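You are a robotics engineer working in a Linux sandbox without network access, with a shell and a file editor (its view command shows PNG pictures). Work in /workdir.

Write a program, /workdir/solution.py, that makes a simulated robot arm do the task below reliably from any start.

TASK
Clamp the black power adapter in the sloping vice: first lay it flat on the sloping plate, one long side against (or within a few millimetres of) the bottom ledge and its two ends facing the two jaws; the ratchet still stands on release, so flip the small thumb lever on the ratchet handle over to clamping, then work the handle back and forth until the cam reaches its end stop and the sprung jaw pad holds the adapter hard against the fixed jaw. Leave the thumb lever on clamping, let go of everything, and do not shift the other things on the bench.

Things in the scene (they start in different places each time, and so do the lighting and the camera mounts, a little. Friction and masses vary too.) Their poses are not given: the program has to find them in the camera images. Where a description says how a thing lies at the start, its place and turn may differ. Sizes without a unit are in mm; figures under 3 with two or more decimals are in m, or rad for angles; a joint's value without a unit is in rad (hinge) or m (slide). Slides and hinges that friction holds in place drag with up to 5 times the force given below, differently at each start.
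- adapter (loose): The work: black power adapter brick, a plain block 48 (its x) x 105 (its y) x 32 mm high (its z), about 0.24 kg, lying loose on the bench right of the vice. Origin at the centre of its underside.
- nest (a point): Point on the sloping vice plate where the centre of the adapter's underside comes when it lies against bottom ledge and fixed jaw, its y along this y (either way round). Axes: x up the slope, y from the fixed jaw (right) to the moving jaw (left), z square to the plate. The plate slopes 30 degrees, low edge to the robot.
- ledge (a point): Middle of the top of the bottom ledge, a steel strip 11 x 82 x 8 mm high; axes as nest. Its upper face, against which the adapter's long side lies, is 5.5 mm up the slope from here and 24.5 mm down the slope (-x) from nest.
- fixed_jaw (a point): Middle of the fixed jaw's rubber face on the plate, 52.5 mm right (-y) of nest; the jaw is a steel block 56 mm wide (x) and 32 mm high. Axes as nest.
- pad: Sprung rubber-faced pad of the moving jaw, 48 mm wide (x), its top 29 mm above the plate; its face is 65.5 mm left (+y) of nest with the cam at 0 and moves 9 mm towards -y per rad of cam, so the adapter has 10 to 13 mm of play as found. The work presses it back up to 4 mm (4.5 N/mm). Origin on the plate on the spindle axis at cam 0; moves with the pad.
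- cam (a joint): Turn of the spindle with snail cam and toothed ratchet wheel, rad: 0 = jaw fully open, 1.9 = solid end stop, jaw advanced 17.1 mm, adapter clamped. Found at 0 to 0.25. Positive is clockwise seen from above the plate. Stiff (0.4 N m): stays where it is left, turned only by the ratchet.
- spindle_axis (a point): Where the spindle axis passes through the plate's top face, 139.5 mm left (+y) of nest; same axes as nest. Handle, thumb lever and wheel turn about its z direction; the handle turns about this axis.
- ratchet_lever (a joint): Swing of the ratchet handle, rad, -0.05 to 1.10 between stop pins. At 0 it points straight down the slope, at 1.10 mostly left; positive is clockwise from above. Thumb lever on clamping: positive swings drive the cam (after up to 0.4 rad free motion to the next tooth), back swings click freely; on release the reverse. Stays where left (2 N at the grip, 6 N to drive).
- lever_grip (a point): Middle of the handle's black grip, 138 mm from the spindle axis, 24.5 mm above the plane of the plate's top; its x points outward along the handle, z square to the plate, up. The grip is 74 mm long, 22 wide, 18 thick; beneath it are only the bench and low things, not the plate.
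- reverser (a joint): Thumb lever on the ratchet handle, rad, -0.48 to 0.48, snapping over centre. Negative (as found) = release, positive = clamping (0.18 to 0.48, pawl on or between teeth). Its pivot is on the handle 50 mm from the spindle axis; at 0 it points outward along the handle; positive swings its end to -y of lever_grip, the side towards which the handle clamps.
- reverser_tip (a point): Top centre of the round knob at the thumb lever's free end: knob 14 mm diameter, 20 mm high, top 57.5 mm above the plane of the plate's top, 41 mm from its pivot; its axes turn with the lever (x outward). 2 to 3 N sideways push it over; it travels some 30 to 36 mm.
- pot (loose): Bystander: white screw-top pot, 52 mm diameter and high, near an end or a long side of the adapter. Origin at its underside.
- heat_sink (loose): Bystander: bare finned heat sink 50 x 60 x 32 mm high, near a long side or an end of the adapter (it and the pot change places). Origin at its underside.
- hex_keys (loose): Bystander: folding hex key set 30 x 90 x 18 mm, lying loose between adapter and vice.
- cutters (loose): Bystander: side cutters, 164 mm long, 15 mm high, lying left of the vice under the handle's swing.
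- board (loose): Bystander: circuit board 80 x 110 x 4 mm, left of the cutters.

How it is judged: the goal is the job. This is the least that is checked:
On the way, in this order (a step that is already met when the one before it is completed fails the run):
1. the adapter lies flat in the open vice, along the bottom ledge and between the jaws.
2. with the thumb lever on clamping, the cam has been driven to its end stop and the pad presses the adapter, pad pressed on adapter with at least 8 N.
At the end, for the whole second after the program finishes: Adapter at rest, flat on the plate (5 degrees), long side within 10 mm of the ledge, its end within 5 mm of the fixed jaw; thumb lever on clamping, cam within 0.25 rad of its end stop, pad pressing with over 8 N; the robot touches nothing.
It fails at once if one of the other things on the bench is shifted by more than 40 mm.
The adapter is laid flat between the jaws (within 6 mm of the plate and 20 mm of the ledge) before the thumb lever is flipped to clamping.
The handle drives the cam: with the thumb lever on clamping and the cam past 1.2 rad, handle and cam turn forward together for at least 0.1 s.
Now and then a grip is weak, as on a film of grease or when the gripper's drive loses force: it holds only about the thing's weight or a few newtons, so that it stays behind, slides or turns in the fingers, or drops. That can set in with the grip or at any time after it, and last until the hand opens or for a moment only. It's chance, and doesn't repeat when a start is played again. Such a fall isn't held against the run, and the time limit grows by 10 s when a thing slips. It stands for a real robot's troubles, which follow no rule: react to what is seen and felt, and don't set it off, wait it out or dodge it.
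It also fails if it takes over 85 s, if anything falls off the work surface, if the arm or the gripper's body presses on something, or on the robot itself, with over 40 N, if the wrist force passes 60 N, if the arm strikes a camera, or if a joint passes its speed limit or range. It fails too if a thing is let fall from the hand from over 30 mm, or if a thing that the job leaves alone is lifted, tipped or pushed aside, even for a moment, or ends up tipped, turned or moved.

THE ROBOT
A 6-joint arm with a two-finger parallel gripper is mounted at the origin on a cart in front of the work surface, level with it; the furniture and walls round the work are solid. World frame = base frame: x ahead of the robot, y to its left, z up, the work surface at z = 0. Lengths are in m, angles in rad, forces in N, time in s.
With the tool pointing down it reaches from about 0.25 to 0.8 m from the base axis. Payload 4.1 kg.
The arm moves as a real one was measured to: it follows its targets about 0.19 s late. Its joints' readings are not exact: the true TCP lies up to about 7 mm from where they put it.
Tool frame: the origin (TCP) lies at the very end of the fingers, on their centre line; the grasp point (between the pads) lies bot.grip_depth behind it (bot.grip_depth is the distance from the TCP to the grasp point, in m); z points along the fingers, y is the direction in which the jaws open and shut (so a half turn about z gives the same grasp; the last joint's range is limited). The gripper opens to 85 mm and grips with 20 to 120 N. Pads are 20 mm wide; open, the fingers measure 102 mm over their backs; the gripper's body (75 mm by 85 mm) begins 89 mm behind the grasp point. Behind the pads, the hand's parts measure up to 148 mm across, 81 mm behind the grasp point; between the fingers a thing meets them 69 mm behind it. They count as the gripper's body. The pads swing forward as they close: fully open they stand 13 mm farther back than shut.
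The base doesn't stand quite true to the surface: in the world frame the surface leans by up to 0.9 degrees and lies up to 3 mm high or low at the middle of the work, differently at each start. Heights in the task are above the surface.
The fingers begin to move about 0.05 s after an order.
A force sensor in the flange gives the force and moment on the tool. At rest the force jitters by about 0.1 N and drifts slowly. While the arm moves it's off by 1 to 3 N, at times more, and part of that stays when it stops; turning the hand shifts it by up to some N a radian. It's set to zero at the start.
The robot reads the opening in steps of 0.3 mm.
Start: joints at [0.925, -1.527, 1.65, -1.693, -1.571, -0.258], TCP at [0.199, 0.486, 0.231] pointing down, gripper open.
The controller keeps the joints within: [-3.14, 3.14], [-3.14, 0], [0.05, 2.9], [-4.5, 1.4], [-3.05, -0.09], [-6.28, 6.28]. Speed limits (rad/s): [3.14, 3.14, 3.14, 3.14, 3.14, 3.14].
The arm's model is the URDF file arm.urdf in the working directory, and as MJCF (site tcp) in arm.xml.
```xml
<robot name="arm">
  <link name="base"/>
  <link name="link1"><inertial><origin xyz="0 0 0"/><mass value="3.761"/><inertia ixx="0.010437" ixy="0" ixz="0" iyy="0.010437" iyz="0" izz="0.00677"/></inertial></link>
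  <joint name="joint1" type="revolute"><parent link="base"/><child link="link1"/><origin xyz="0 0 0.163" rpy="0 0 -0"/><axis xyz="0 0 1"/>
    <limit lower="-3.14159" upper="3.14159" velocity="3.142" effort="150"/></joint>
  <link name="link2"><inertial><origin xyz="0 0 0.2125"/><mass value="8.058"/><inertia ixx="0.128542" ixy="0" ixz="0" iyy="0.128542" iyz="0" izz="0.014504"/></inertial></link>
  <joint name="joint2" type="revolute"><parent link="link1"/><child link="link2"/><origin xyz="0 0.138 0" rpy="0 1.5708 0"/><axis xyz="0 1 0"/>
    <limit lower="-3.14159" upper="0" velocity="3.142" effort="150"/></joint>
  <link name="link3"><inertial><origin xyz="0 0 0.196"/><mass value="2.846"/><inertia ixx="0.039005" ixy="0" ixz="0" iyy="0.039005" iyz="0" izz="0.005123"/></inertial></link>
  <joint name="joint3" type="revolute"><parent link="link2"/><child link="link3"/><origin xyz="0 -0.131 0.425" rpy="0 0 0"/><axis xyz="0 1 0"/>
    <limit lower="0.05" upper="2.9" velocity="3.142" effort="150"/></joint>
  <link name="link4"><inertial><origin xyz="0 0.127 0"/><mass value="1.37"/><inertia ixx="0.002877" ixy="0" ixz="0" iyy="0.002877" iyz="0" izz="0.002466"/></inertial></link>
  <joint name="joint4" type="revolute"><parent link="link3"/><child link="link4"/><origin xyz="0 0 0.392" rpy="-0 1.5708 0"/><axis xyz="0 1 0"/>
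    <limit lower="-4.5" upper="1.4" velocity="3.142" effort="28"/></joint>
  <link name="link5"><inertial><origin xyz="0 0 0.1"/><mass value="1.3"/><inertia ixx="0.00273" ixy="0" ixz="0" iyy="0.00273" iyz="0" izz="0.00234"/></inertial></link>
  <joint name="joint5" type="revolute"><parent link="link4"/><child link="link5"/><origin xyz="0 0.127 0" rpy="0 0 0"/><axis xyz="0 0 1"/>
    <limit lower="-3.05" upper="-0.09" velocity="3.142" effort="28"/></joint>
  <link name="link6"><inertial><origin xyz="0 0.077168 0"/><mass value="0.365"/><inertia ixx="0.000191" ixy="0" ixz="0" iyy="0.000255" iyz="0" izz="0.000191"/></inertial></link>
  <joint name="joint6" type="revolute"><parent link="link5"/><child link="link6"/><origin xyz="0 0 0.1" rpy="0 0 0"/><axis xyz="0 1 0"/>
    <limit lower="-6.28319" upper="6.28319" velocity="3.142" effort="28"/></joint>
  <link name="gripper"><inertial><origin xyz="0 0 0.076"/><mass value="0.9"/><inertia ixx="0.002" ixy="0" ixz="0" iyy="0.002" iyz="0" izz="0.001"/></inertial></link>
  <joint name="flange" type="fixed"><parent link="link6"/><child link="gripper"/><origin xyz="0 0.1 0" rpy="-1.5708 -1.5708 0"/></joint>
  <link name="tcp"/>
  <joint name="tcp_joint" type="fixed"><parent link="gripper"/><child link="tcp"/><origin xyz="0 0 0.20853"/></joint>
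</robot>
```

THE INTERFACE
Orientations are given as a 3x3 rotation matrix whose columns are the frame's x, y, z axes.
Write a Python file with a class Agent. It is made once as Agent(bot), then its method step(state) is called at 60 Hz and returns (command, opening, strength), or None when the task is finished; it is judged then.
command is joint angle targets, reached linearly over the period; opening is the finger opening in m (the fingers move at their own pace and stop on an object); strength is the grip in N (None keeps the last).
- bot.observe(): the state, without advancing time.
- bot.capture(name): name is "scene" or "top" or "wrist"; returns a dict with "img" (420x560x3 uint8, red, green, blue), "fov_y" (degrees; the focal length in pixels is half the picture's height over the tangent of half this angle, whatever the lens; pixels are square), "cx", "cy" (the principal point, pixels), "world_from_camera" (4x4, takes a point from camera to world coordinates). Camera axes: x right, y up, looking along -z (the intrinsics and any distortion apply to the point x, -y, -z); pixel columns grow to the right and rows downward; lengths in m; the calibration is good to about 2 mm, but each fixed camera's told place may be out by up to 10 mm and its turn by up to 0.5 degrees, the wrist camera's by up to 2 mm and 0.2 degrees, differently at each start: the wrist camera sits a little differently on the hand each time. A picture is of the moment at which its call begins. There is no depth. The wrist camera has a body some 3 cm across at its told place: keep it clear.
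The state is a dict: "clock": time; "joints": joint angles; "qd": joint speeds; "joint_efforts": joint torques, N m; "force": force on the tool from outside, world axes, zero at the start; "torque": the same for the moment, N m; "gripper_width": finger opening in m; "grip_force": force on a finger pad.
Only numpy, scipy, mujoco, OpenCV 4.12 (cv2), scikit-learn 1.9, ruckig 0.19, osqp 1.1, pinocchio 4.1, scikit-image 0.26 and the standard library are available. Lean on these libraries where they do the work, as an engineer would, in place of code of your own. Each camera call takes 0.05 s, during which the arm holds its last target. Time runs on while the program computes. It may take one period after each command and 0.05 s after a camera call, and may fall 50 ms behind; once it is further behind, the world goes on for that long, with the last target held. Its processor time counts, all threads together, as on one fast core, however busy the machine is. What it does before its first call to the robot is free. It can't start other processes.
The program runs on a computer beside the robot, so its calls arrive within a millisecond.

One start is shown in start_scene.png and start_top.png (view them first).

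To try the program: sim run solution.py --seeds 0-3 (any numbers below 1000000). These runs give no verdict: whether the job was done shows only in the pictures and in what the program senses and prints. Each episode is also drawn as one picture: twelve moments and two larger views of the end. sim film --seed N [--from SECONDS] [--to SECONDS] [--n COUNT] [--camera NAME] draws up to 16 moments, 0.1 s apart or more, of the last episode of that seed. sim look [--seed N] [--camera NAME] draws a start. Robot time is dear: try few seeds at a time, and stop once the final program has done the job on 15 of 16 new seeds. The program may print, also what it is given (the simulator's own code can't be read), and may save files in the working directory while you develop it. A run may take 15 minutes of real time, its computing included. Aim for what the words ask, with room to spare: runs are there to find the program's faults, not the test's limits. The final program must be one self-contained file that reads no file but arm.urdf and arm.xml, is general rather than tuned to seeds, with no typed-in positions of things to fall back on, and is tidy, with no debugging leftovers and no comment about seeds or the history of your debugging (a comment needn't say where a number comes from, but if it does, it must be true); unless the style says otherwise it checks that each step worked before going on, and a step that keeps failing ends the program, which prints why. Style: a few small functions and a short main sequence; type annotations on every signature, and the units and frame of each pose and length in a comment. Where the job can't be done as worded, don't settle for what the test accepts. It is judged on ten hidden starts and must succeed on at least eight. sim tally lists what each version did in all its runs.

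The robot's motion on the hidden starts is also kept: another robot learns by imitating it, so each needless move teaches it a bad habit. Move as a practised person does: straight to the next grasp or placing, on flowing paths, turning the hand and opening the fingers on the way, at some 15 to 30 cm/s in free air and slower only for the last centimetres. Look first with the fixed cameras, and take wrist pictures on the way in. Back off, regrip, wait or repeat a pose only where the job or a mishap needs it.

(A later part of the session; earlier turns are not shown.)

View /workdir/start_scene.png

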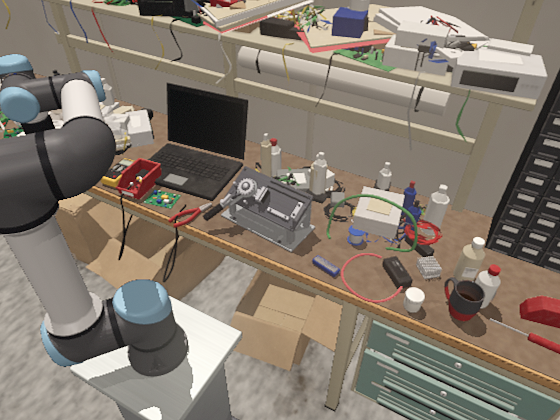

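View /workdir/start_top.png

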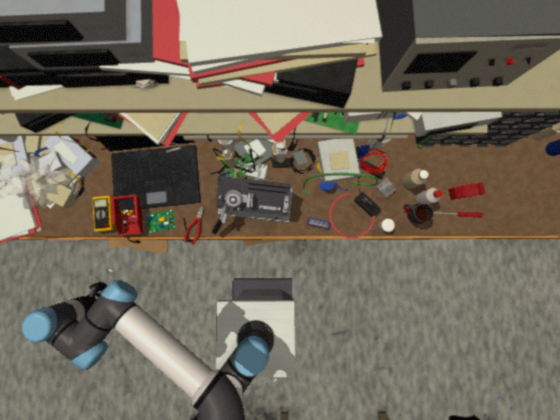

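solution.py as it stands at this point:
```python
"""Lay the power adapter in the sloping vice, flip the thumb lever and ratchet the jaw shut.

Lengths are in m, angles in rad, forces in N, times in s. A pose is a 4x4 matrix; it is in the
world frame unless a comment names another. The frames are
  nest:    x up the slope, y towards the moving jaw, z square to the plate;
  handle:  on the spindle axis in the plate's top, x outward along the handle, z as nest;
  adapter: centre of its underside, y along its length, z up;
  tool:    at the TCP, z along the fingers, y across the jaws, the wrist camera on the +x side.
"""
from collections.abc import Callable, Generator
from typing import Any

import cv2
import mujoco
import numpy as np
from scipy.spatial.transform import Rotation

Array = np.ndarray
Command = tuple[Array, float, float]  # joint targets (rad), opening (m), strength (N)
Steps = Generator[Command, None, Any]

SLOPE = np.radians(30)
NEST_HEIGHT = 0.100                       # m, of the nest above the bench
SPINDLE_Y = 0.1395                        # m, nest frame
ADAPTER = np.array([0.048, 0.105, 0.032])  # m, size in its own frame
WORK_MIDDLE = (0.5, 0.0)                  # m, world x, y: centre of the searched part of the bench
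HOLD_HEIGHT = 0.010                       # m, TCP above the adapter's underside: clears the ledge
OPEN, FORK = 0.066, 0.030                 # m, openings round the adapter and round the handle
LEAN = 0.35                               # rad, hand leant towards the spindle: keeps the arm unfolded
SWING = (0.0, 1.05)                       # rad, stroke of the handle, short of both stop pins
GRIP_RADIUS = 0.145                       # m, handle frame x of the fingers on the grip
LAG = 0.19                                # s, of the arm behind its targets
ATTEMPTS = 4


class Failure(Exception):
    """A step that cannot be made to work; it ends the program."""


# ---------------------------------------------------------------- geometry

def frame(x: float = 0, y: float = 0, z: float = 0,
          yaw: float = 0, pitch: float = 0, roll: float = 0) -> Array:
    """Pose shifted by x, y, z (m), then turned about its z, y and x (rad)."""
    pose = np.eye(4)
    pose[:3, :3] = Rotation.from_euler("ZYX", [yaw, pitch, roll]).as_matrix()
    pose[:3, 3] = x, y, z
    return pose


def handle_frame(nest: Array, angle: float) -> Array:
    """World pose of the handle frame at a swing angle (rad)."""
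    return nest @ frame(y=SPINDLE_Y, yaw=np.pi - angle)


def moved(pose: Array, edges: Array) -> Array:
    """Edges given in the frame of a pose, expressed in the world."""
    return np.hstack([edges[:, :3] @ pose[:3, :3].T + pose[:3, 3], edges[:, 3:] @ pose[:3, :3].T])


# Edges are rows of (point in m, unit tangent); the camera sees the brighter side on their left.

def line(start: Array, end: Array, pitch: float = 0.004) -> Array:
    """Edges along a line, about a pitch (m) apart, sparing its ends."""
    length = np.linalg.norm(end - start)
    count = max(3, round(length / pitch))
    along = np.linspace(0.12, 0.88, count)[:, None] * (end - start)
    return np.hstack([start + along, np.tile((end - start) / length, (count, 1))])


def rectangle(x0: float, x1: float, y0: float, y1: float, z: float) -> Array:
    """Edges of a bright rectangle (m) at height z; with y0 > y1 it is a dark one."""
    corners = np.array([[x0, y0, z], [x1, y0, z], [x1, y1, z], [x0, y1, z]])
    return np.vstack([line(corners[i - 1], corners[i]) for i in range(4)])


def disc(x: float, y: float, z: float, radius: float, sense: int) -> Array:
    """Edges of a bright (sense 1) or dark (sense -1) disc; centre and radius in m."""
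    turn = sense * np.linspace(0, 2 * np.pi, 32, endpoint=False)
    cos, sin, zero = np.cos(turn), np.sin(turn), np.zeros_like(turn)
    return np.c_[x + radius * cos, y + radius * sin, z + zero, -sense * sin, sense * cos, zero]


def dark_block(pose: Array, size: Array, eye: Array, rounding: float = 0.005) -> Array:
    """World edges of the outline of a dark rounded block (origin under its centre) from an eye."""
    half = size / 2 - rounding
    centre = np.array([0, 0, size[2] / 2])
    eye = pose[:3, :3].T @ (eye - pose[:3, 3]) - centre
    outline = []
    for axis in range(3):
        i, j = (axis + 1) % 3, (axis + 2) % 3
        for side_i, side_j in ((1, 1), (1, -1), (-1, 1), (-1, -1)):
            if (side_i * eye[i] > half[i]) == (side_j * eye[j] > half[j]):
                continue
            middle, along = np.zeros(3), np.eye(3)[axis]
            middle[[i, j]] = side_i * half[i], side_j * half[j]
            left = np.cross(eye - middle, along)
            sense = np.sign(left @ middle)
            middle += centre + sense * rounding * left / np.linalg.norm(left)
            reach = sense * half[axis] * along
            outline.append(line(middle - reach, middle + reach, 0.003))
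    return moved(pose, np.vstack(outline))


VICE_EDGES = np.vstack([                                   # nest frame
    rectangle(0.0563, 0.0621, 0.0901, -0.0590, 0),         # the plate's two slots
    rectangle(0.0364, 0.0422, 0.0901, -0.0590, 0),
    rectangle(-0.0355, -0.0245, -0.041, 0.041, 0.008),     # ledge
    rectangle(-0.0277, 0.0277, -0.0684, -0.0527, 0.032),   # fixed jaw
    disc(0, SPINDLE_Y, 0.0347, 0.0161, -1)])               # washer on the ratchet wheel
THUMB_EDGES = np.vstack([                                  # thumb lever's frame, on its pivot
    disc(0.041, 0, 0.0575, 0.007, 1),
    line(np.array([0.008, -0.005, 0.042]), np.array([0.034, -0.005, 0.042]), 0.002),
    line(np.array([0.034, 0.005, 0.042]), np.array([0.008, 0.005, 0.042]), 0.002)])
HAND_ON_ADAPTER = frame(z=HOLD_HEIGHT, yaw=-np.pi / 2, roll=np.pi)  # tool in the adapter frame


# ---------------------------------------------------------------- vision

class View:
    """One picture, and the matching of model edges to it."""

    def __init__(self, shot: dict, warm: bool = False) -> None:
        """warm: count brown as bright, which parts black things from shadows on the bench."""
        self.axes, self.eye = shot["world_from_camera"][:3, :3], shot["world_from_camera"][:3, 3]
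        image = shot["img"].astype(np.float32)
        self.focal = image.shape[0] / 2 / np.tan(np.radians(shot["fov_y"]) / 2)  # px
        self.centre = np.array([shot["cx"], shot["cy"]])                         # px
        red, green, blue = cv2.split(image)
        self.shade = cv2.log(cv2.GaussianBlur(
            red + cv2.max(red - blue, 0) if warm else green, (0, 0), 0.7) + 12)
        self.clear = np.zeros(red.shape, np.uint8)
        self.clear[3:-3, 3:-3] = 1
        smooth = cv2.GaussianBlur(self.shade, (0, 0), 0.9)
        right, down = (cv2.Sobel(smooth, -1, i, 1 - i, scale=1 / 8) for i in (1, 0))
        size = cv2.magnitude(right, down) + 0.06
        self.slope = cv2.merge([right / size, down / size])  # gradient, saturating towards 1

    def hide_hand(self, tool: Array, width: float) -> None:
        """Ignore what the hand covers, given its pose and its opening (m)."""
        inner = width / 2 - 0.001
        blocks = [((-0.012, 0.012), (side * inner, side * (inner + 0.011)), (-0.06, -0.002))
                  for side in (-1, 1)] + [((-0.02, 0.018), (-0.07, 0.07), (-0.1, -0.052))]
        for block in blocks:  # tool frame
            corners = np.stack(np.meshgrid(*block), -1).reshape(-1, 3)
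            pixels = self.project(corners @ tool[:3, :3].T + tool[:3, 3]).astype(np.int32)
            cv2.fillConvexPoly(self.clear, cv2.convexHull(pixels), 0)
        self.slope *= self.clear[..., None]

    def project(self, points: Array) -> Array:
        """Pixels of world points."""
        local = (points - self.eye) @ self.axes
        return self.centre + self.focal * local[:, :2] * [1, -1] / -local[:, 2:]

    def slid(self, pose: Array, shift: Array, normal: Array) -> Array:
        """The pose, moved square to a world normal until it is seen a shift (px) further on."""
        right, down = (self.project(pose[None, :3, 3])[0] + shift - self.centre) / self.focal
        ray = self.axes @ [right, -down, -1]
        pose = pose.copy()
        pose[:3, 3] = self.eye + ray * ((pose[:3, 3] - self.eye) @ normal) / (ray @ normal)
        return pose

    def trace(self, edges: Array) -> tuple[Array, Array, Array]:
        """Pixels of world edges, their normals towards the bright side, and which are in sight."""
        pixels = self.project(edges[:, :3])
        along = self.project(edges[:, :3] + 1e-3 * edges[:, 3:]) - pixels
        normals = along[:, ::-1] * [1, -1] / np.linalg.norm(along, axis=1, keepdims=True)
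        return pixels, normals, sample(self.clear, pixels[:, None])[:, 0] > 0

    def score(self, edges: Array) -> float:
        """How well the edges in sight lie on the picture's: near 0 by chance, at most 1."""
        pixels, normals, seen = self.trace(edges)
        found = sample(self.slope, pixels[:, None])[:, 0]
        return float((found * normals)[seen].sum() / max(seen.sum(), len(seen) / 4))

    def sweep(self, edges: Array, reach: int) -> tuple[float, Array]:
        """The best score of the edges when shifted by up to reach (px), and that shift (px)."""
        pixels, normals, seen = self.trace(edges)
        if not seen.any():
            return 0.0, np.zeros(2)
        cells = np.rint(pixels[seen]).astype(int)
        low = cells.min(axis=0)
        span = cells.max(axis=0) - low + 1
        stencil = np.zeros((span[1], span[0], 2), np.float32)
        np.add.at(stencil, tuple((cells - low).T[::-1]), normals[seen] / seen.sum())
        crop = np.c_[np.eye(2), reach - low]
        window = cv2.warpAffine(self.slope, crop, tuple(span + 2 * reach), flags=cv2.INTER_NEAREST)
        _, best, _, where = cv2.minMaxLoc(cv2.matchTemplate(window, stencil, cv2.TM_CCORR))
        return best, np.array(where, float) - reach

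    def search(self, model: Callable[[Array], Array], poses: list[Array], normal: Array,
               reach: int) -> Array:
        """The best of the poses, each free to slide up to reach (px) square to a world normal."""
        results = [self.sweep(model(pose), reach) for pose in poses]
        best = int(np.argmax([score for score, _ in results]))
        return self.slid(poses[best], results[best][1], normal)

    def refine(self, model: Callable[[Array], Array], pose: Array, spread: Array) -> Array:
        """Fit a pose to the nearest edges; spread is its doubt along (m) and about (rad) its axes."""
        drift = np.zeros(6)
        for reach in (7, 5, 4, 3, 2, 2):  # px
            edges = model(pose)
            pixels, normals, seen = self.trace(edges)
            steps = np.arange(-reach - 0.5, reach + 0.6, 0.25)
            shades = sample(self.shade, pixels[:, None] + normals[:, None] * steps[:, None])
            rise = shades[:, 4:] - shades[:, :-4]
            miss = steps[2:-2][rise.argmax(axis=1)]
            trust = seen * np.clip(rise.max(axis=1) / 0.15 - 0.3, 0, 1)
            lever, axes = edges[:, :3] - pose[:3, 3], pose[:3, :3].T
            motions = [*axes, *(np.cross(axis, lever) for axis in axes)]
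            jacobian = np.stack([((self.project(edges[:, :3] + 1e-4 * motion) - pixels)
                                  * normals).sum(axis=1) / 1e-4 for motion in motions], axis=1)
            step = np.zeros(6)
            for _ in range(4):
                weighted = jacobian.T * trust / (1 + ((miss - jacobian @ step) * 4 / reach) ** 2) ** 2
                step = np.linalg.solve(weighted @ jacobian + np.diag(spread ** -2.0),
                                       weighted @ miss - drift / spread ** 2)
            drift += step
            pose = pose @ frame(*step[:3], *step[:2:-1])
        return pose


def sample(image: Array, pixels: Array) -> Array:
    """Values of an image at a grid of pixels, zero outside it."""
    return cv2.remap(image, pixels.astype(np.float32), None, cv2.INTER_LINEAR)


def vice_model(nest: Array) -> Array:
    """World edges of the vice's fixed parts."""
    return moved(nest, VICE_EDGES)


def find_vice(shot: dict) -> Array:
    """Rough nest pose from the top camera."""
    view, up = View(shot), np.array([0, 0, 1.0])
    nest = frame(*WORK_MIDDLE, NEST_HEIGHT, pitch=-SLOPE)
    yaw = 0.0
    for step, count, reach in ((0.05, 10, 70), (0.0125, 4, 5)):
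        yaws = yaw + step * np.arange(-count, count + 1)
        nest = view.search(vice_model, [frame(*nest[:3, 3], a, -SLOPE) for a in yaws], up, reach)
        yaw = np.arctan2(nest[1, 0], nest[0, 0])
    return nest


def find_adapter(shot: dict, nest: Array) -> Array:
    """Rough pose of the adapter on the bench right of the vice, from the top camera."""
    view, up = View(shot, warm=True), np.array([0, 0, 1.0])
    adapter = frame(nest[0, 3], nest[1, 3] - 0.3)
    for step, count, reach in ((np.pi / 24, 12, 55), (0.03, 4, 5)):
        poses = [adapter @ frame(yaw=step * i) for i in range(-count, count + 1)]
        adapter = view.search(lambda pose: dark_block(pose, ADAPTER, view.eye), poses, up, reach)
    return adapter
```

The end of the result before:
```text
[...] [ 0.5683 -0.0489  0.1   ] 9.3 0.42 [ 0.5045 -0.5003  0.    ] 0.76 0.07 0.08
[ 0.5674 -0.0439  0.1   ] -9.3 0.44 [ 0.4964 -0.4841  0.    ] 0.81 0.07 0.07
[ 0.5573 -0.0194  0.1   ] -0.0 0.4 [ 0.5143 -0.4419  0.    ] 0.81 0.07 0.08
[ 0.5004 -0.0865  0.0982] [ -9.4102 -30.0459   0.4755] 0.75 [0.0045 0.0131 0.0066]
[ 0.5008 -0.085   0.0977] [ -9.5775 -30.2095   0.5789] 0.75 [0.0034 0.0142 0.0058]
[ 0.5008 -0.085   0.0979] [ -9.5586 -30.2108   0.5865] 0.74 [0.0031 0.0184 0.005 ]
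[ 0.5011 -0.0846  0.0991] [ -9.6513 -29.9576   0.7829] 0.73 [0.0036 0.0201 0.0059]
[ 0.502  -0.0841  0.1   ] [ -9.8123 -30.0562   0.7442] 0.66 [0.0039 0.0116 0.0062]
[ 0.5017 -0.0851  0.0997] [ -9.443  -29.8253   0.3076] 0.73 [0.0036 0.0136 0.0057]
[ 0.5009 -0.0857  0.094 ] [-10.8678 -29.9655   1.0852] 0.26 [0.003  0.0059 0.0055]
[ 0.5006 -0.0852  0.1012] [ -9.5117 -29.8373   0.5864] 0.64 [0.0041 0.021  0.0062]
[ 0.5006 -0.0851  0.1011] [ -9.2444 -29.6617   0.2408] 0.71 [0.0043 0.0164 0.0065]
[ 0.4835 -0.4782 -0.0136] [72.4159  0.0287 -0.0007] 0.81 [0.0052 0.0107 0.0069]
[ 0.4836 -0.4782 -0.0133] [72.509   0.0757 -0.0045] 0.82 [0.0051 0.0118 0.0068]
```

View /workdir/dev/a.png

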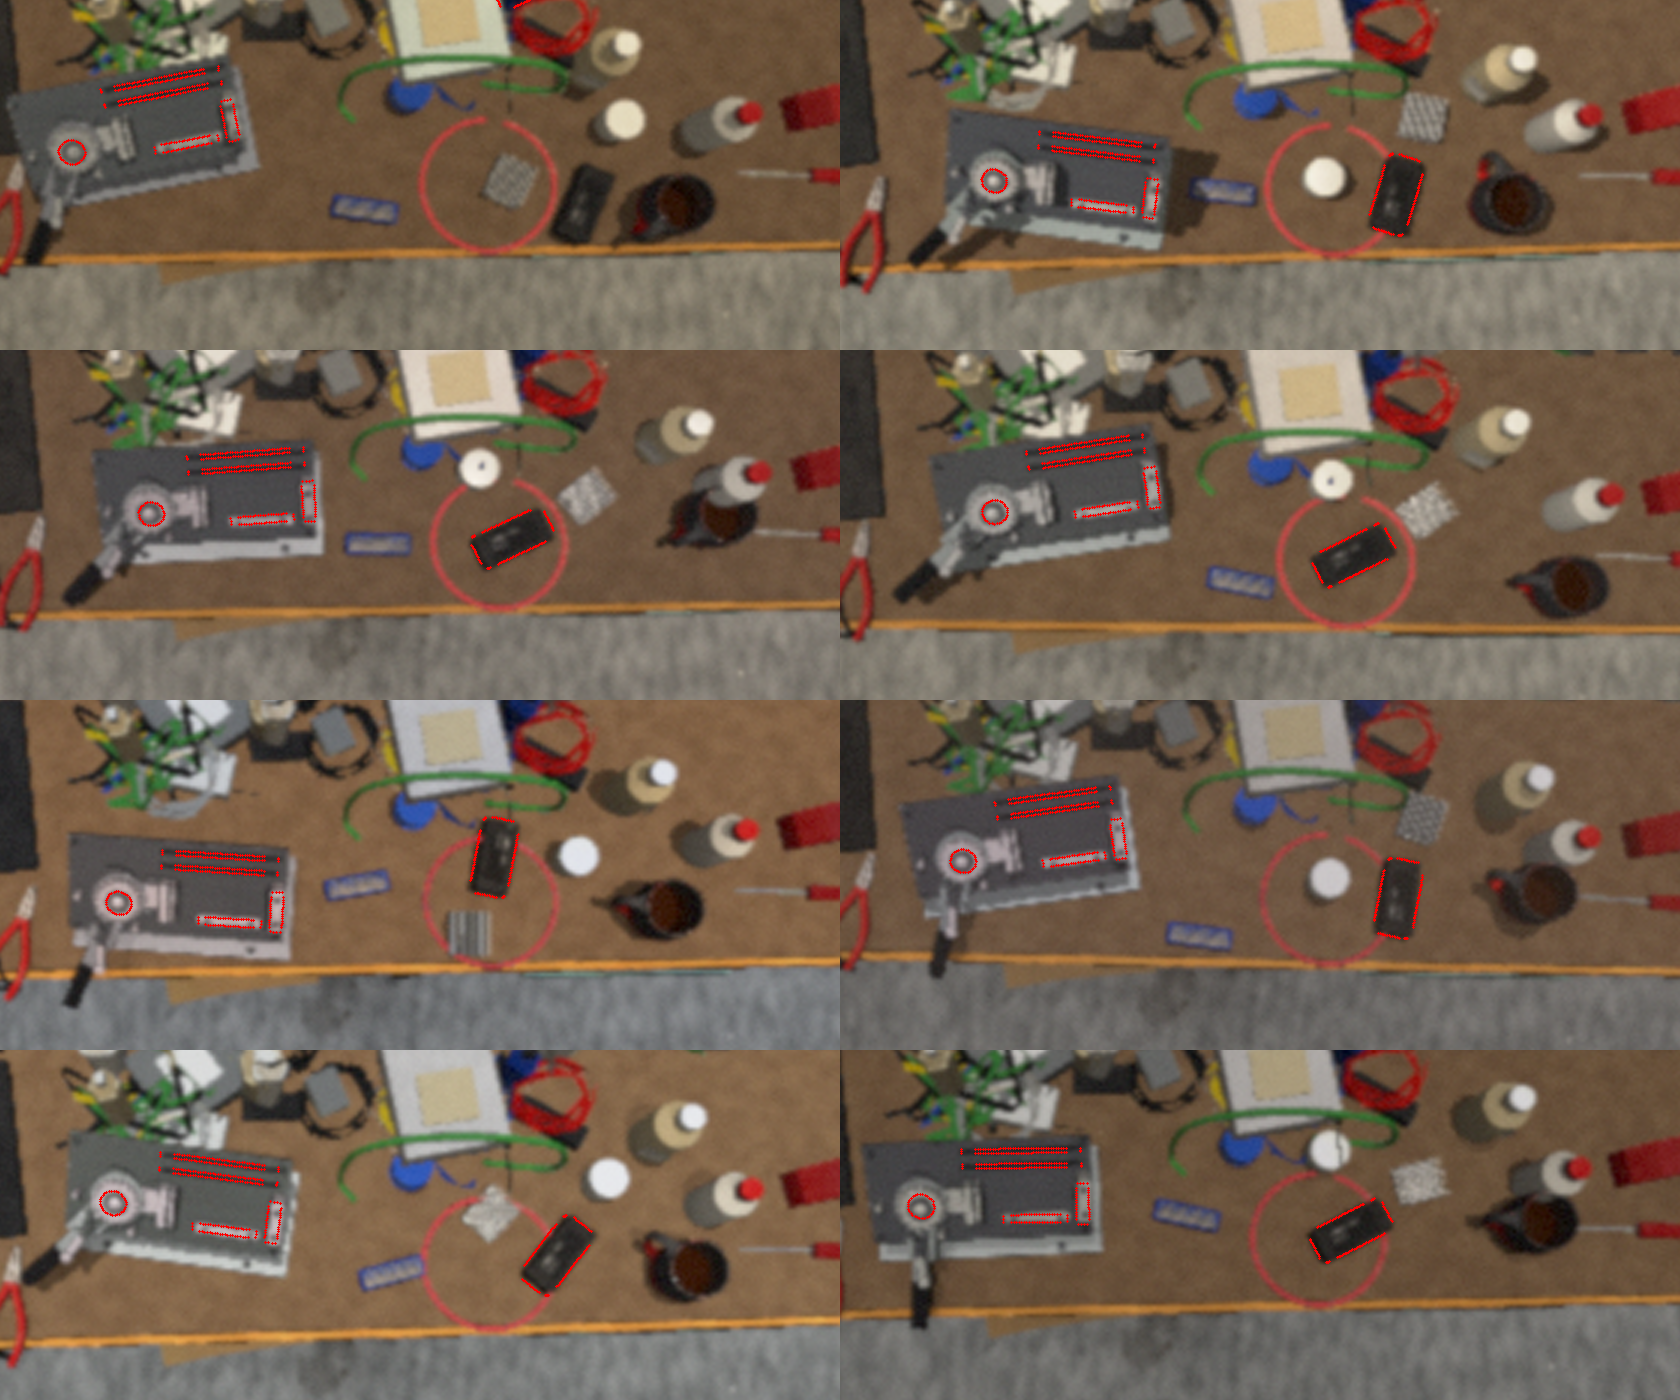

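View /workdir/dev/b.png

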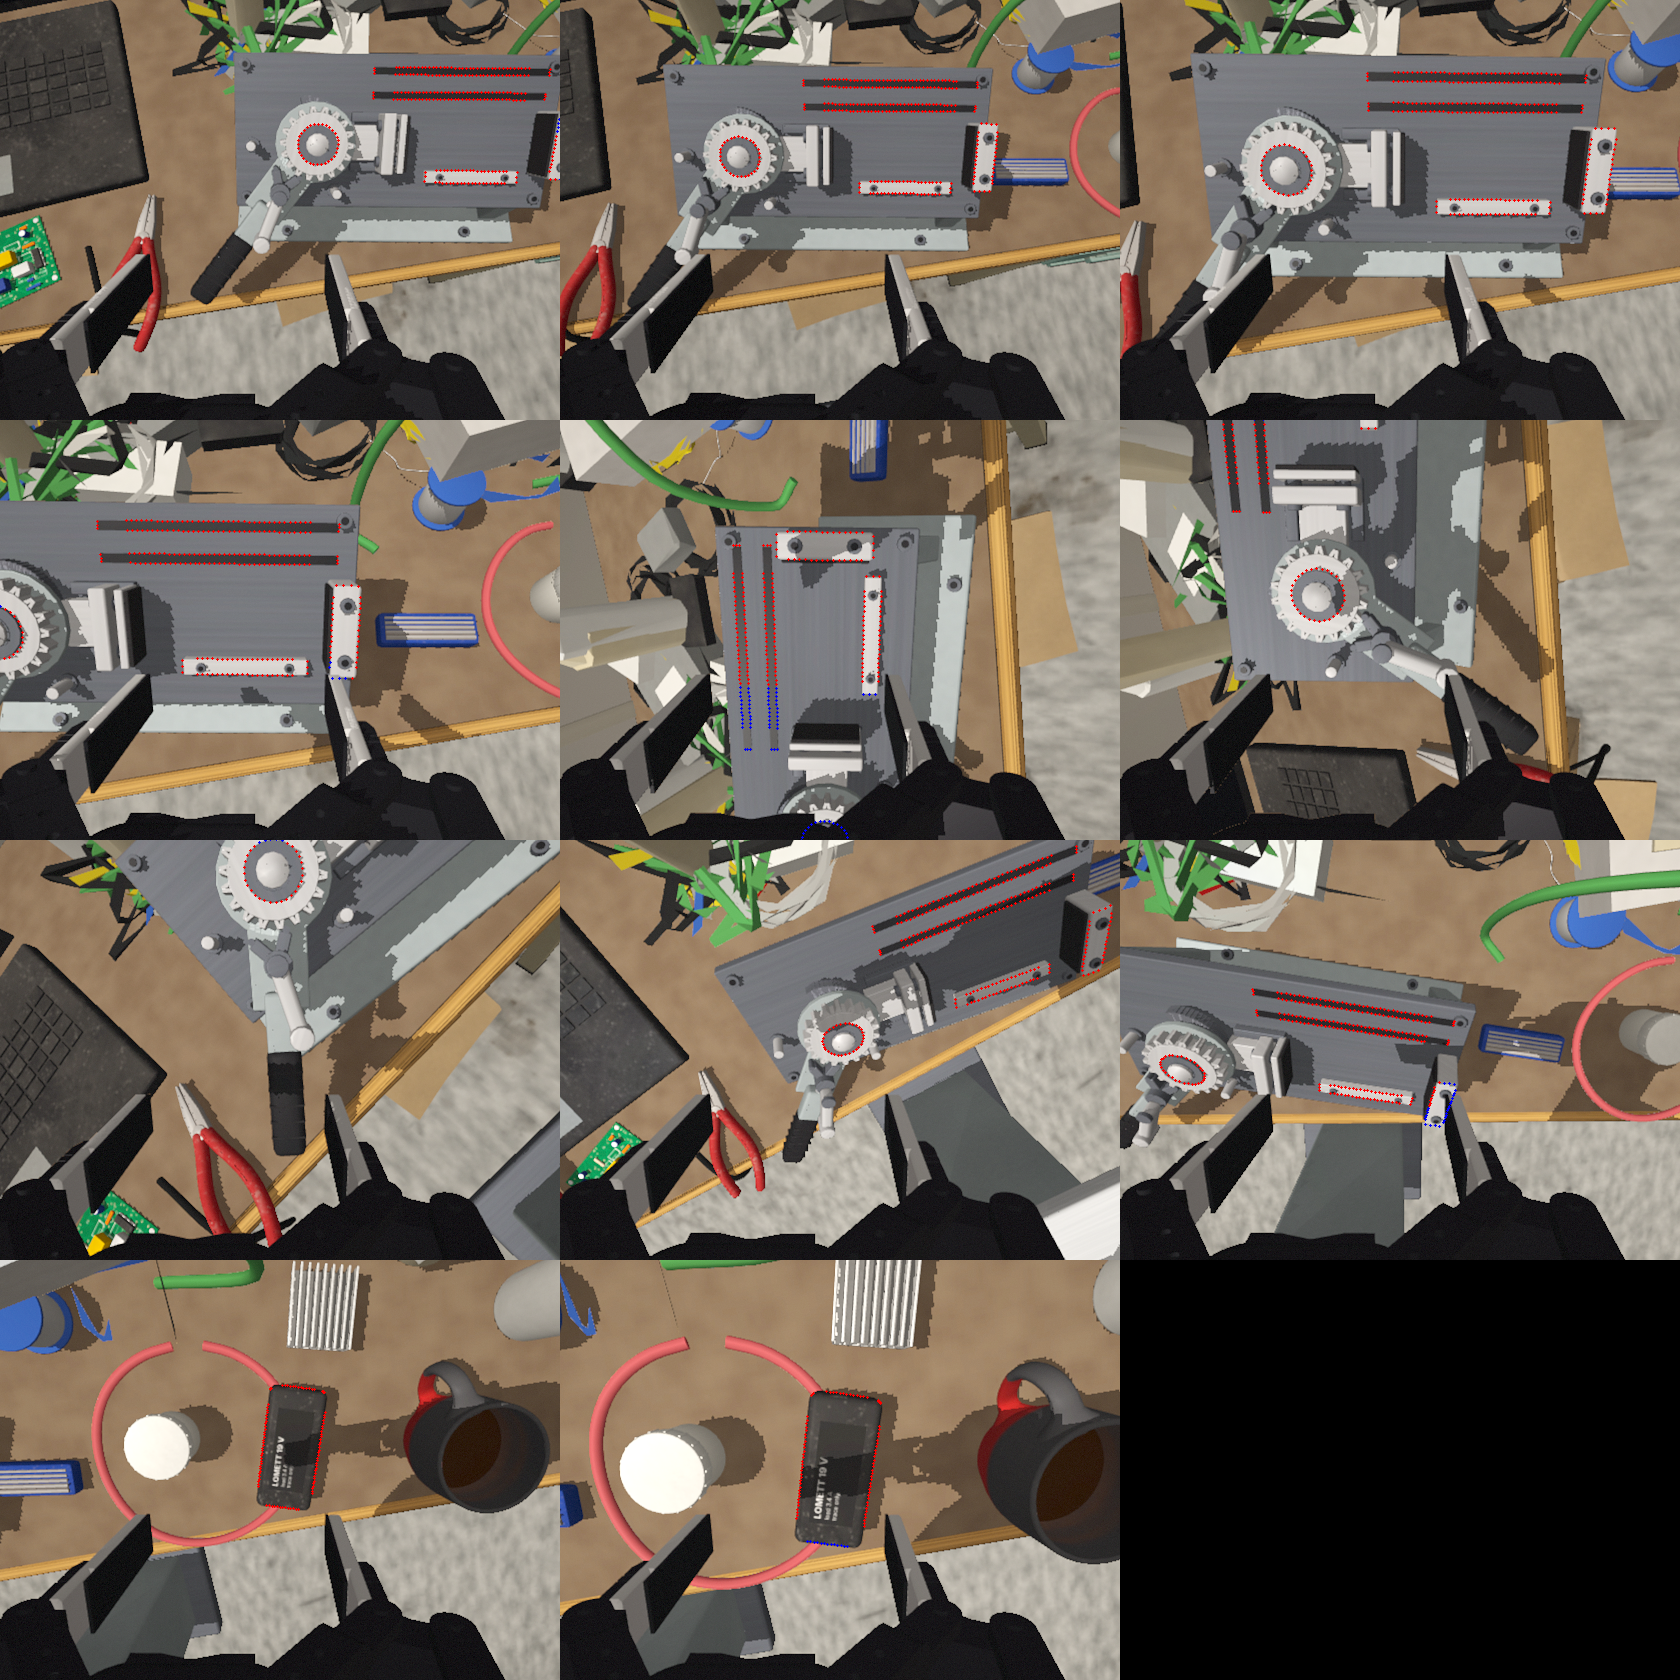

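```bash
cd /workdir; sed -i 's/nest\[1, 3\] - 0.3)/nest[1, 3] - 0.35)/; s/(np.pi \/ 24, 12, 55)/(np.pi \/ 24, 12, 65)/; s/frame(nest\[0, 3\], nest/frame(WORK_MIDDLE[0], nest/' solution.py; cat >> solution.py <<'E'


def sight_vice(view: View, nest: Array, reach: int) -> Array:
    """Nest pose from a wrist picture, given a guess that is good to reach (px)."""
    nest = view.search(vice_model, [nest], np.array([0, 0, 1.0]), reach)
    return view.refine(vice_model, nest, np.array([0.01, 0.01, 0.005, 0.004, 0.004, 0.02]))


def sight_adapter(view: View, guess: Array, reach: int) -> tuple[Array, float]:
    """Pose and score of the lying adapter in a wrist picture, from a guess good to reach (px)."""
    def model(pose: Array) -> Array:
        return dark_block(pose, ADAPTER, view.eye)
    pose = view.search(model, [guess], guess[:3, 2], reach)
    pose = view.refine(model, pose, np.array([0.01, 0.01, 0.01, 0.005, 0.005, 0.05]))
    return pose, view.score(model(pose))


def sight_hold(view: View, tool: Array, hold: Array) -> tuple[Array, float]:
    """The tool's pose in the frame of the held adapter, from an earlier value, and its score."""
    def model(pose: Array) -> Array:
        return dark_block(pose, ADAPTER, view.eye)
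    pose = view.refine(model, tool @ np.linalg.inv(hold),
                       np.array([0.002, 0.01, 0.005, 0.01, 0.002, 0.05]))
    return np.linalg.inv(pose) @ tool, view.score(model(pose))


def sight_handle(view: View, nest: Array) -> tuple[float, float]:
    """Swing angle of the handle (rad) and its score, from the outline of its black grip."""
    def score(angle: float) -> float:
        grip = handle_frame(nest, angle) @ frame(0.138, 0, 0.0155)
        return view.score(dark_block(grip, np.array([0.074, 0.022, 0.018]), view.eye))
    rough = max(np.arange(-0.1, 1.16, 0.02), key=score)
    angle = max(rough + np.linspace(-0.015, 0.015, 7), key=score)
    return angle, score(angle)


def sight_thumb(view: View, handle: Array) -> tuple[float, float]:
    """Angle of the thumb lever (rad, positive = clamping) and its score."""
    def score(angle: float) -> float:
        return view.score(moved(handle @ frame(0.05, yaw=-angle), THUMB_EDGES))
    angle = max(np.arange(-0.56, 0.57, 0.02), key=score)
    return angle, score(angle)


# ---------------------------------------------------------------- motion

def to_axes(tool: Array) -> Array:
    """A tool pose as world x, y, z (m), tilt about world x, y and spin (rad), for blending."""
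    tilt = np.cross([0, 0, -1.0], tool[:3, 2])
    tilt /= np.sinc(np.arccos(min(-tool[2, 2], 1)) / np.pi)
    side = Rotation.from_rotvec(-tilt).apply(tool[:3, 0])
    spin = (np.arctan2(side[1], side[0]) + 4.2) % (2 * np.pi) - 4.2
    return np.r_[tool[:3, 3], tilt[:2], spin]


def from_axes(axes: Array) -> Array:
    """The tool pose that to_axes took apart."""
    tool = frame(*axes[:3], yaw=axes[5], roll=np.pi)
    tool[:3, :3] = Rotation.from_rotvec([axes[3], axes[4], 0]).as_matrix() @ tool[:3, :3]
    return tool


def progress(time: float, cruise: float, ramp: float) -> float:
    """Share done of a move that speeds up smoothly for ramp (s) and starts slowing at cruise (s)."""
    def run_up(t: float) -> float:
        u = np.clip(t / ramp, 0, 1)
        return ramp * (u ** 3 - u ** 4 / 2) + max(t - ramp, 0)
    return (run_up(time) - run_up(time - cruise)) / cruise


class Arm:
    """The robot. Its moves add up, so a move begun before the last has ended blends with it."""

    def __init__(self, bot: Any) -> None:
        self.model = mujoco.MjModel.from_xml_path("arm.xml")
        self.data = mujoco.MjData(self.model)
        self.bot = bot
        self.state = bot.observe()
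        self.joints = np.array(self.state["joints"])
        self.goal = to_axes(self.tool())
        self.moves: list[tuple[Array, float, float, float]] = []  # change, start, cruise, ramp
        self.opening, self.strength = 0.085, 60.0
        self.force = np.zeros(3)  # N, world axes, smoothed

    @property
    def now(self) -> float:
        """Clock time (s)."""
        return self.state["clock"]

    @property
    def width(self) -> float:
        """Finger opening (m)."""
        return self.state["gripper_width"]

    def tool(self, joints: Array | None = None) -> Array:
        """Tool pose at the given joints, or else at the measured ones."""
        self.data.qpos[:] = self.state["joints"] if joints is None else joints
        mujoco.mj_kinematics(self.model, self.data)
        pose = np.eye(4)
        pose[:3, :3], pose[:3, 3] = self.data.site_xmat[0].reshape(3, 3), self.data.site_xpos[0]
        return pose

    def tick(self) -> Steps:
        """Send one period's command."""
        self.moves = [move for move in self.moves if self.now < sum(move[1:])]
        target = from_axes(self.goal - sum(change * (1 - progress(self.now - start, cruise, ramp))
                                           for change, start, cruise, ramp in self.moves))
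        jacobian = np.zeros((6, 6))
        for _ in range(3):
            pose = self.tool(self.joints)
            mujoco.mj_comPos(self.model, self.data)
            mujoco.mj_jacSite(self.model, self.data, jacobian[:3], jacobian[3:], 0)
            turn = Rotation.from_matrix(target[:3, :3] @ pose[:3, :3].T).as_rotvec()
            step = np.linalg.solve(jacobian, np.r_[target[:3, 3] - pose[:3, 3], turn])
            self.joints = self.joints + step
        yield self.joints, self.opening, self.strength
        self.force += 0.6 * (self.state["force"] - self.force)

    def aim(self, tool: Array, speed: float = 0.3, ramp: float = 0.5) -> float:
        """Start a straight move (m/s) to a tool pose; returns the time at which it starts to slow."""
        change = to_axes(tool) - self.goal
        cruise = max(np.linalg.norm(change[:3]) / speed, np.linalg.norm(change[3:]) / 1.5, 0.6 * ramp)
        self.goal = self.goal + change
        self.moves.append((change, self.now, cruise, ramp))
        return self.now + cruise

    def halt(self) -> None:
        """Drop all moves and stay where the hand is."""
        self.goal, self.moves = to_axes(self.tool()), []

    def until(self, time: float, stop: Callable[[], bool] = lambda: False) -> Steps:
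        """Run to a clock time (s); returns True, halted, if the stop condition came first."""
        while self.now < time:
            yield from self.tick()
            if stop():
                self.halt()
                return True
        return False

    def rest_time(self) -> float:
        """Clock time (s) by which the arm will have finished its moves."""
        return max([self.now] + [sum(move[1:]) for move in self.moves]) + LAG

    def bump(self, limit: float) -> Callable[[], bool]:
        """A stop condition: the force on the tool has changed by over limit (N) from now."""
        before = self.force.copy()
        return lambda: np.linalg.norm(self.force - before) > limit

    def look(self) -> tuple[View, View, Array]:
        """A wrist picture as a plain and a warm view, and the tool pose it was taken at."""
        tool, shot = self.tool(), self.bot.capture("wrist")
        views = View(shot), View(shot, warm=True)
        for view in views:
            view.hide_hand(tool, self.width)
        return *views, tool


# ---------------------------------------------------------------- the job

def raised(pose: Array, height: float) -> Array:
    """A pose moved straight up by a height (m)."""
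    return frame(z=height) @ pose


def pick(arm: Arm, adapter: Array) -> Steps:
    """Go to the adapter, sight it on the way down and grip it across its width."""
    if not -2.8 < to_axes(adapter @ HAND_ON_ADAPTER)[5] <= np.pi - 2.8:
        adapter = adapter @ frame(yaw=np.pi)
    arm.opening = OPEN
    yield from arm.until(arm.aim(adapter @ frame(z=0.18) @ HAND_ON_ADAPTER) - 0.1)
    yield from arm.until(arm.aim(adapter @ frame(z=0.11) @ HAND_ON_ADAPTER, 0.15) - 0.05)
    adapter, score = sight_adapter(arm.look()[1], adapter, 50)
    print("adapter", adapter[:3, 3], score)
    yield from arm.tick()
    yield from arm.until(arm.aim(adapter @ frame(z=0.05) @ HAND_ON_ADAPTER, 0.15))
    arm.aim(adapter @ HAND_ON_ADAPTER, 0.12)
    if (yield from arm.until(arm.rest_time() - 0.05, arm.bump(10))):
        raise Failure("bump")
    arm.opening = 0.03
    yield from arm.until(arm.now + 0.6)
    print("width", arm.width, arm.state["grip_force"])


def place(arm: Arm, nest: Array) -> Steps:
    hold = HAND_ON_ADAPTER
    tool = arm.tool()
    yield from arm.until(arm.aim(raised(tool, 0.18 - tool[2, 3]), 0.25) - 0.2)
    _, warm, tool = arm.look()
    hold1, score = sight_hold(warm, tool, hold)
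    print("hold", hold1[:3, 3], to_axes(hold1)[3:], score)
    yield from arm.until(arm.aim(nest @ frame(0.004, 0.005, 0.08) @ hold) + 0.3)
    for height in (0.045, 0.008):
        slowing = arm.aim(nest @ frame(0.004, 0.005, 0.06) @ hold, 0.1) if height > 0.01 else 0
        plain, warm, tool = arm.look()
        hold, score = sight_hold(warm, tool, hold)
        nest = sight_vice(plain, nest, 40 if height > 0.01 else 10)
        print("hold", hold[:3, 3], to_axes(hold)[3:], score, "nest", nest[:3, 3], plain.score(vice_model(nest)))
        yield from arm.tick()
        if (yield from arm.until(arm.aim(nest @ frame(0.004, 0.005, height) @ hold, 0.08) + 0.2, arm.bump(8))):
            raise Failure("bump")
    arm.aim(nest @ frame(0.001, 0.005, -0.008) @ hold, 0.02, 0.3)
    print("touch", (yield from arm.until(arm.rest_time(), arm.bump(4))))
    print((np.linalg.inv(nest) @ arm.tool() @ np.linalg.inv(hold))[:3, 3])
    arm.opening = OPEN
    yield from arm.until(arm.now + 0.35)
    yield from arm.until(arm.aim(nest @ frame(0, 0.005, 0.085) @ hold, 0.2) + 0.1)
    plain, warm, tool = arm.look()
    nest = sight_vice(plain, nest, 10)
    adapter, score = sight_adapter(warm, nest @ frame(y=0.005), 20)
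    print("seated", (np.linalg.inv(nest) @ adapter)[:3, 3], score)
    return nest


def hand_on_handle(nest: Array, angle: float, x: float, y: float, z: float) -> Array:
    """Tool pose at a point (m) of the handle frame, jaws across the handle, camera inward."""
    return handle_frame(nest, angle) @ frame(x, y, z, np.pi, LEAN) @ frame(roll=np.pi)


def flip(arm: Arm, nest: Array) -> Steps:
    yield from arm.tick()
    yield from arm.until(arm.aim(hand_on_handle(nest, 0.45, 0.085, 0, 0.12)) + 0.3)
    plain, warm, tool = arm.look()
    nest = sight_vice(plain, nest, 15)
    angle, score = sight_handle(warm, nest)
    thumb, s2 = sight_thumb(plain, handle_frame(nest, angle))
    print("handle", angle, score, "thumb", thumb, s2, nest[:3, 3], plain.score(vice_model(nest)))
    arm.opening, arm.strength = FORK, 120
    yield from arm.tick()
    knob = -0.041 * np.sin(thumb)
    yield from arm.until(arm.aim(hand_on_handle(nest, angle, 0.089, knob, 0.075), 0.15))
    yield from arm.until(arm.aim(hand_on_handle(nest, angle, 0.089, knob, 0.046), 0.08) + 0.3, arm.bump(10))
    yield from arm.until(arm.aim(hand_on_handle(nest, angle, 0.089, -0.016, 0.046), 0.05, 0.3) + 0.3, arm.bump(20))
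    yield from arm.until(arm.aim(hand_on_handle(nest, angle, 0.14, -0.01, 0.05), 0.15) + 0.35)
    plain, warm, tool = arm.look()
    angle, score = sight_handle(warm, nest)
    thumb, s2 = sight_thumb(plain, handle_frame(nest, angle))
    print("handle", angle, score, "thumb", thumb, s2)
    return nest, angle


def stroke(arm: Arm, nest: Array, start: float, end: float, pace: float, limit: float) -> Steps:
    angle, speed, sense = start, 0.0, np.sign(end - start)
    before = arm.force.copy()
    while (left := sense * (end - angle)) > 1e-3:
        speed = min(speed + 5 / 60, pace, np.sqrt(10 * left))
        angle += sense * min(speed / 60, left)
        arm.goal = to_axes(hand_on_handle(nest, angle, GRIP_RADIUS, -sense * 0.004 * min(1, abs(angle - start) * 10), 0.016))
        yield from arm.tick()
        if np.linalg.norm(arm.force - before) > limit:
            arm.halt()
            return True
    return False


def ratchet(arm: Arm, nest: Array, angle: float) -> Steps:
    yield from arm.tick()
    yield from arm.until(arm.aim(hand_on_handle(nest, angle, GRIP_RADIUS, 0, 0.045), 0.1, 0.3))
    yield from arm.until(arm.aim(hand_on_handle(nest, angle, GRIP_RADIUS, 0, 0.016), 0.08) + 0.4, arm.bump(10))
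    for i in range(4):
        if (yield from stroke(arm, nest, angle, SWING[1], 0.8 if i == 0 else 0.25, 32)):
            break
        yield from arm.until(arm.now + 0.2)
        yield from stroke(arm, nest, SWING[1], SWING[0], 1.2, 32)
        yield from arm.until(arm.now + 0.2)
        angle = SWING[0]
    arm.opening = 0.05
    yield from arm.until(arm.now + 0.3)
    arm.aim(nest @ frame(z=0.08) @ np.linalg.inv(nest) @ arm.tool(), 0.2)
    yield from arm.until(arm.rest_time())


def job(arm: Arm) -> Steps:
    """The main sequence."""
    shot = arm.bot.capture("top")
    nest = find_vice(shot)
    adapter = find_adapter(shot, nest)
    yield from arm.tick()
    yield from pick(arm, adapter)
    nest = yield from place(arm, nest)
    nest, angle = yield from flip(arm, nest)
    yield from ratchet(arm, nest, angle)


class Agent:
    """Runs the job one control period at a time."""

    def __init__(self, bot: Any) -> None:
        self.arm = Arm(bot)
        self.steps = job(self.arm)

    def step(self, state: dict) -> Command | None:
        """The next command, or None when the job is done or given up."""
        self.arm.state = state
        try:
            return next(self.steps, None)
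        except Failure as failure:
            print(f"Stopped: {failure}")
            return None
E
cat > dev/tail.py <<'E'

import pickle as _pk, os as _os
np.set_printoptions(precision=4,suppress=True,linewidth=160)
_A=Agent;_L=dict(log=[],shots=[],ev=[])
class _Bot:
    def __init__(s,b): s.b=b;s.observe=b.observe;s.grip_depth=b.grip_depth
    def capture(s,n):
        c=s.b.capture(n);_L['shots'].append((n,c,_L['log'][-1][0] if _L['log'] else None,[]));return c
def _wrap(n):
    f=globals()[n]
    def g(*a,**k):
        r=f(*a,**k);_L['shots'][-1][3].append((n,[x for x in a if isinstance(x,np.ndarray)],r));return r
    globals()[n]=g
for _n in list(globals()):
    if _n.startswith(('sight_','find_')): _wrap(_n)
class Agent(_A):
    def __init__(s,b): super().__init__(_Bot(b));s.id=None
    def step(s,st):
        try: r=super().step(st)
        except Exception:
            import traceback;traceback.print_exc();print(traceback.format_exc());r=None
        g=s.steps;names=[]
        while g is not None and g.gi_frame is not None: names.append(f'{g.gi_code.co_name}:{g.gi_frame.f_lineno}');g=g.gi_yieldfrom
        _L['log'].append((st,r,names))
        if r is None or np.linalg.norm(st['force'])>45 and s.id is None:
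            s.id=s.id or '%04x'%(int(_L['shots'][0][1]['img'].sum())%65536);print('LOG',s.id);_pk.dump(_L,open(f'dev/log_{s.id}.pkl','wb'))
        return r
E
cat > dev/run.sh <<'E'
cd /workdir; cat solution.py dev/tail.py $2 > dev/logged.py; sim run dev/logged.py --seeds $1
E
bash dev/run.sh 2
```

```text
seed 2: stopped at 10.11 s: the force at the wrist passed 60 N (10.11 s, 0.11 s of it while the program computed)
  peaks (forces smoothed over 0.04 s; joint_speed as a share of its limit): {'wrist_N': 63.11, 'joint_speed': 0.48}
  printed:
    adapter [ 0.4836 -0.479  -0.0146] 0.790814405661869
    width 0.044799 62.18040408566594
    hold [-0.      0.0003  0.0073] [-0.0008 -0.     -1.5796] 0.8464961184817292
    hold [-0.0002  0.0003  0.0068] [ 0.0008 -0.     -1.5742] 0.8347027840724701 nest [ 0.5523 -0.0961  0.1001] 0.10811839173171038
    hold [-0.0002  0.0004  0.0072] [ 0.0007 -0.     -1.5743] 0.8058043725087493 nest [ 0.5419 -0.089   0.1017] 0.229710918828803
    touch True
    [0.0061 0.0035 0.0156]
    LOG ea73
seed 2 drawn, picture: /workdir/pics/film_10_2.png
1 run
```

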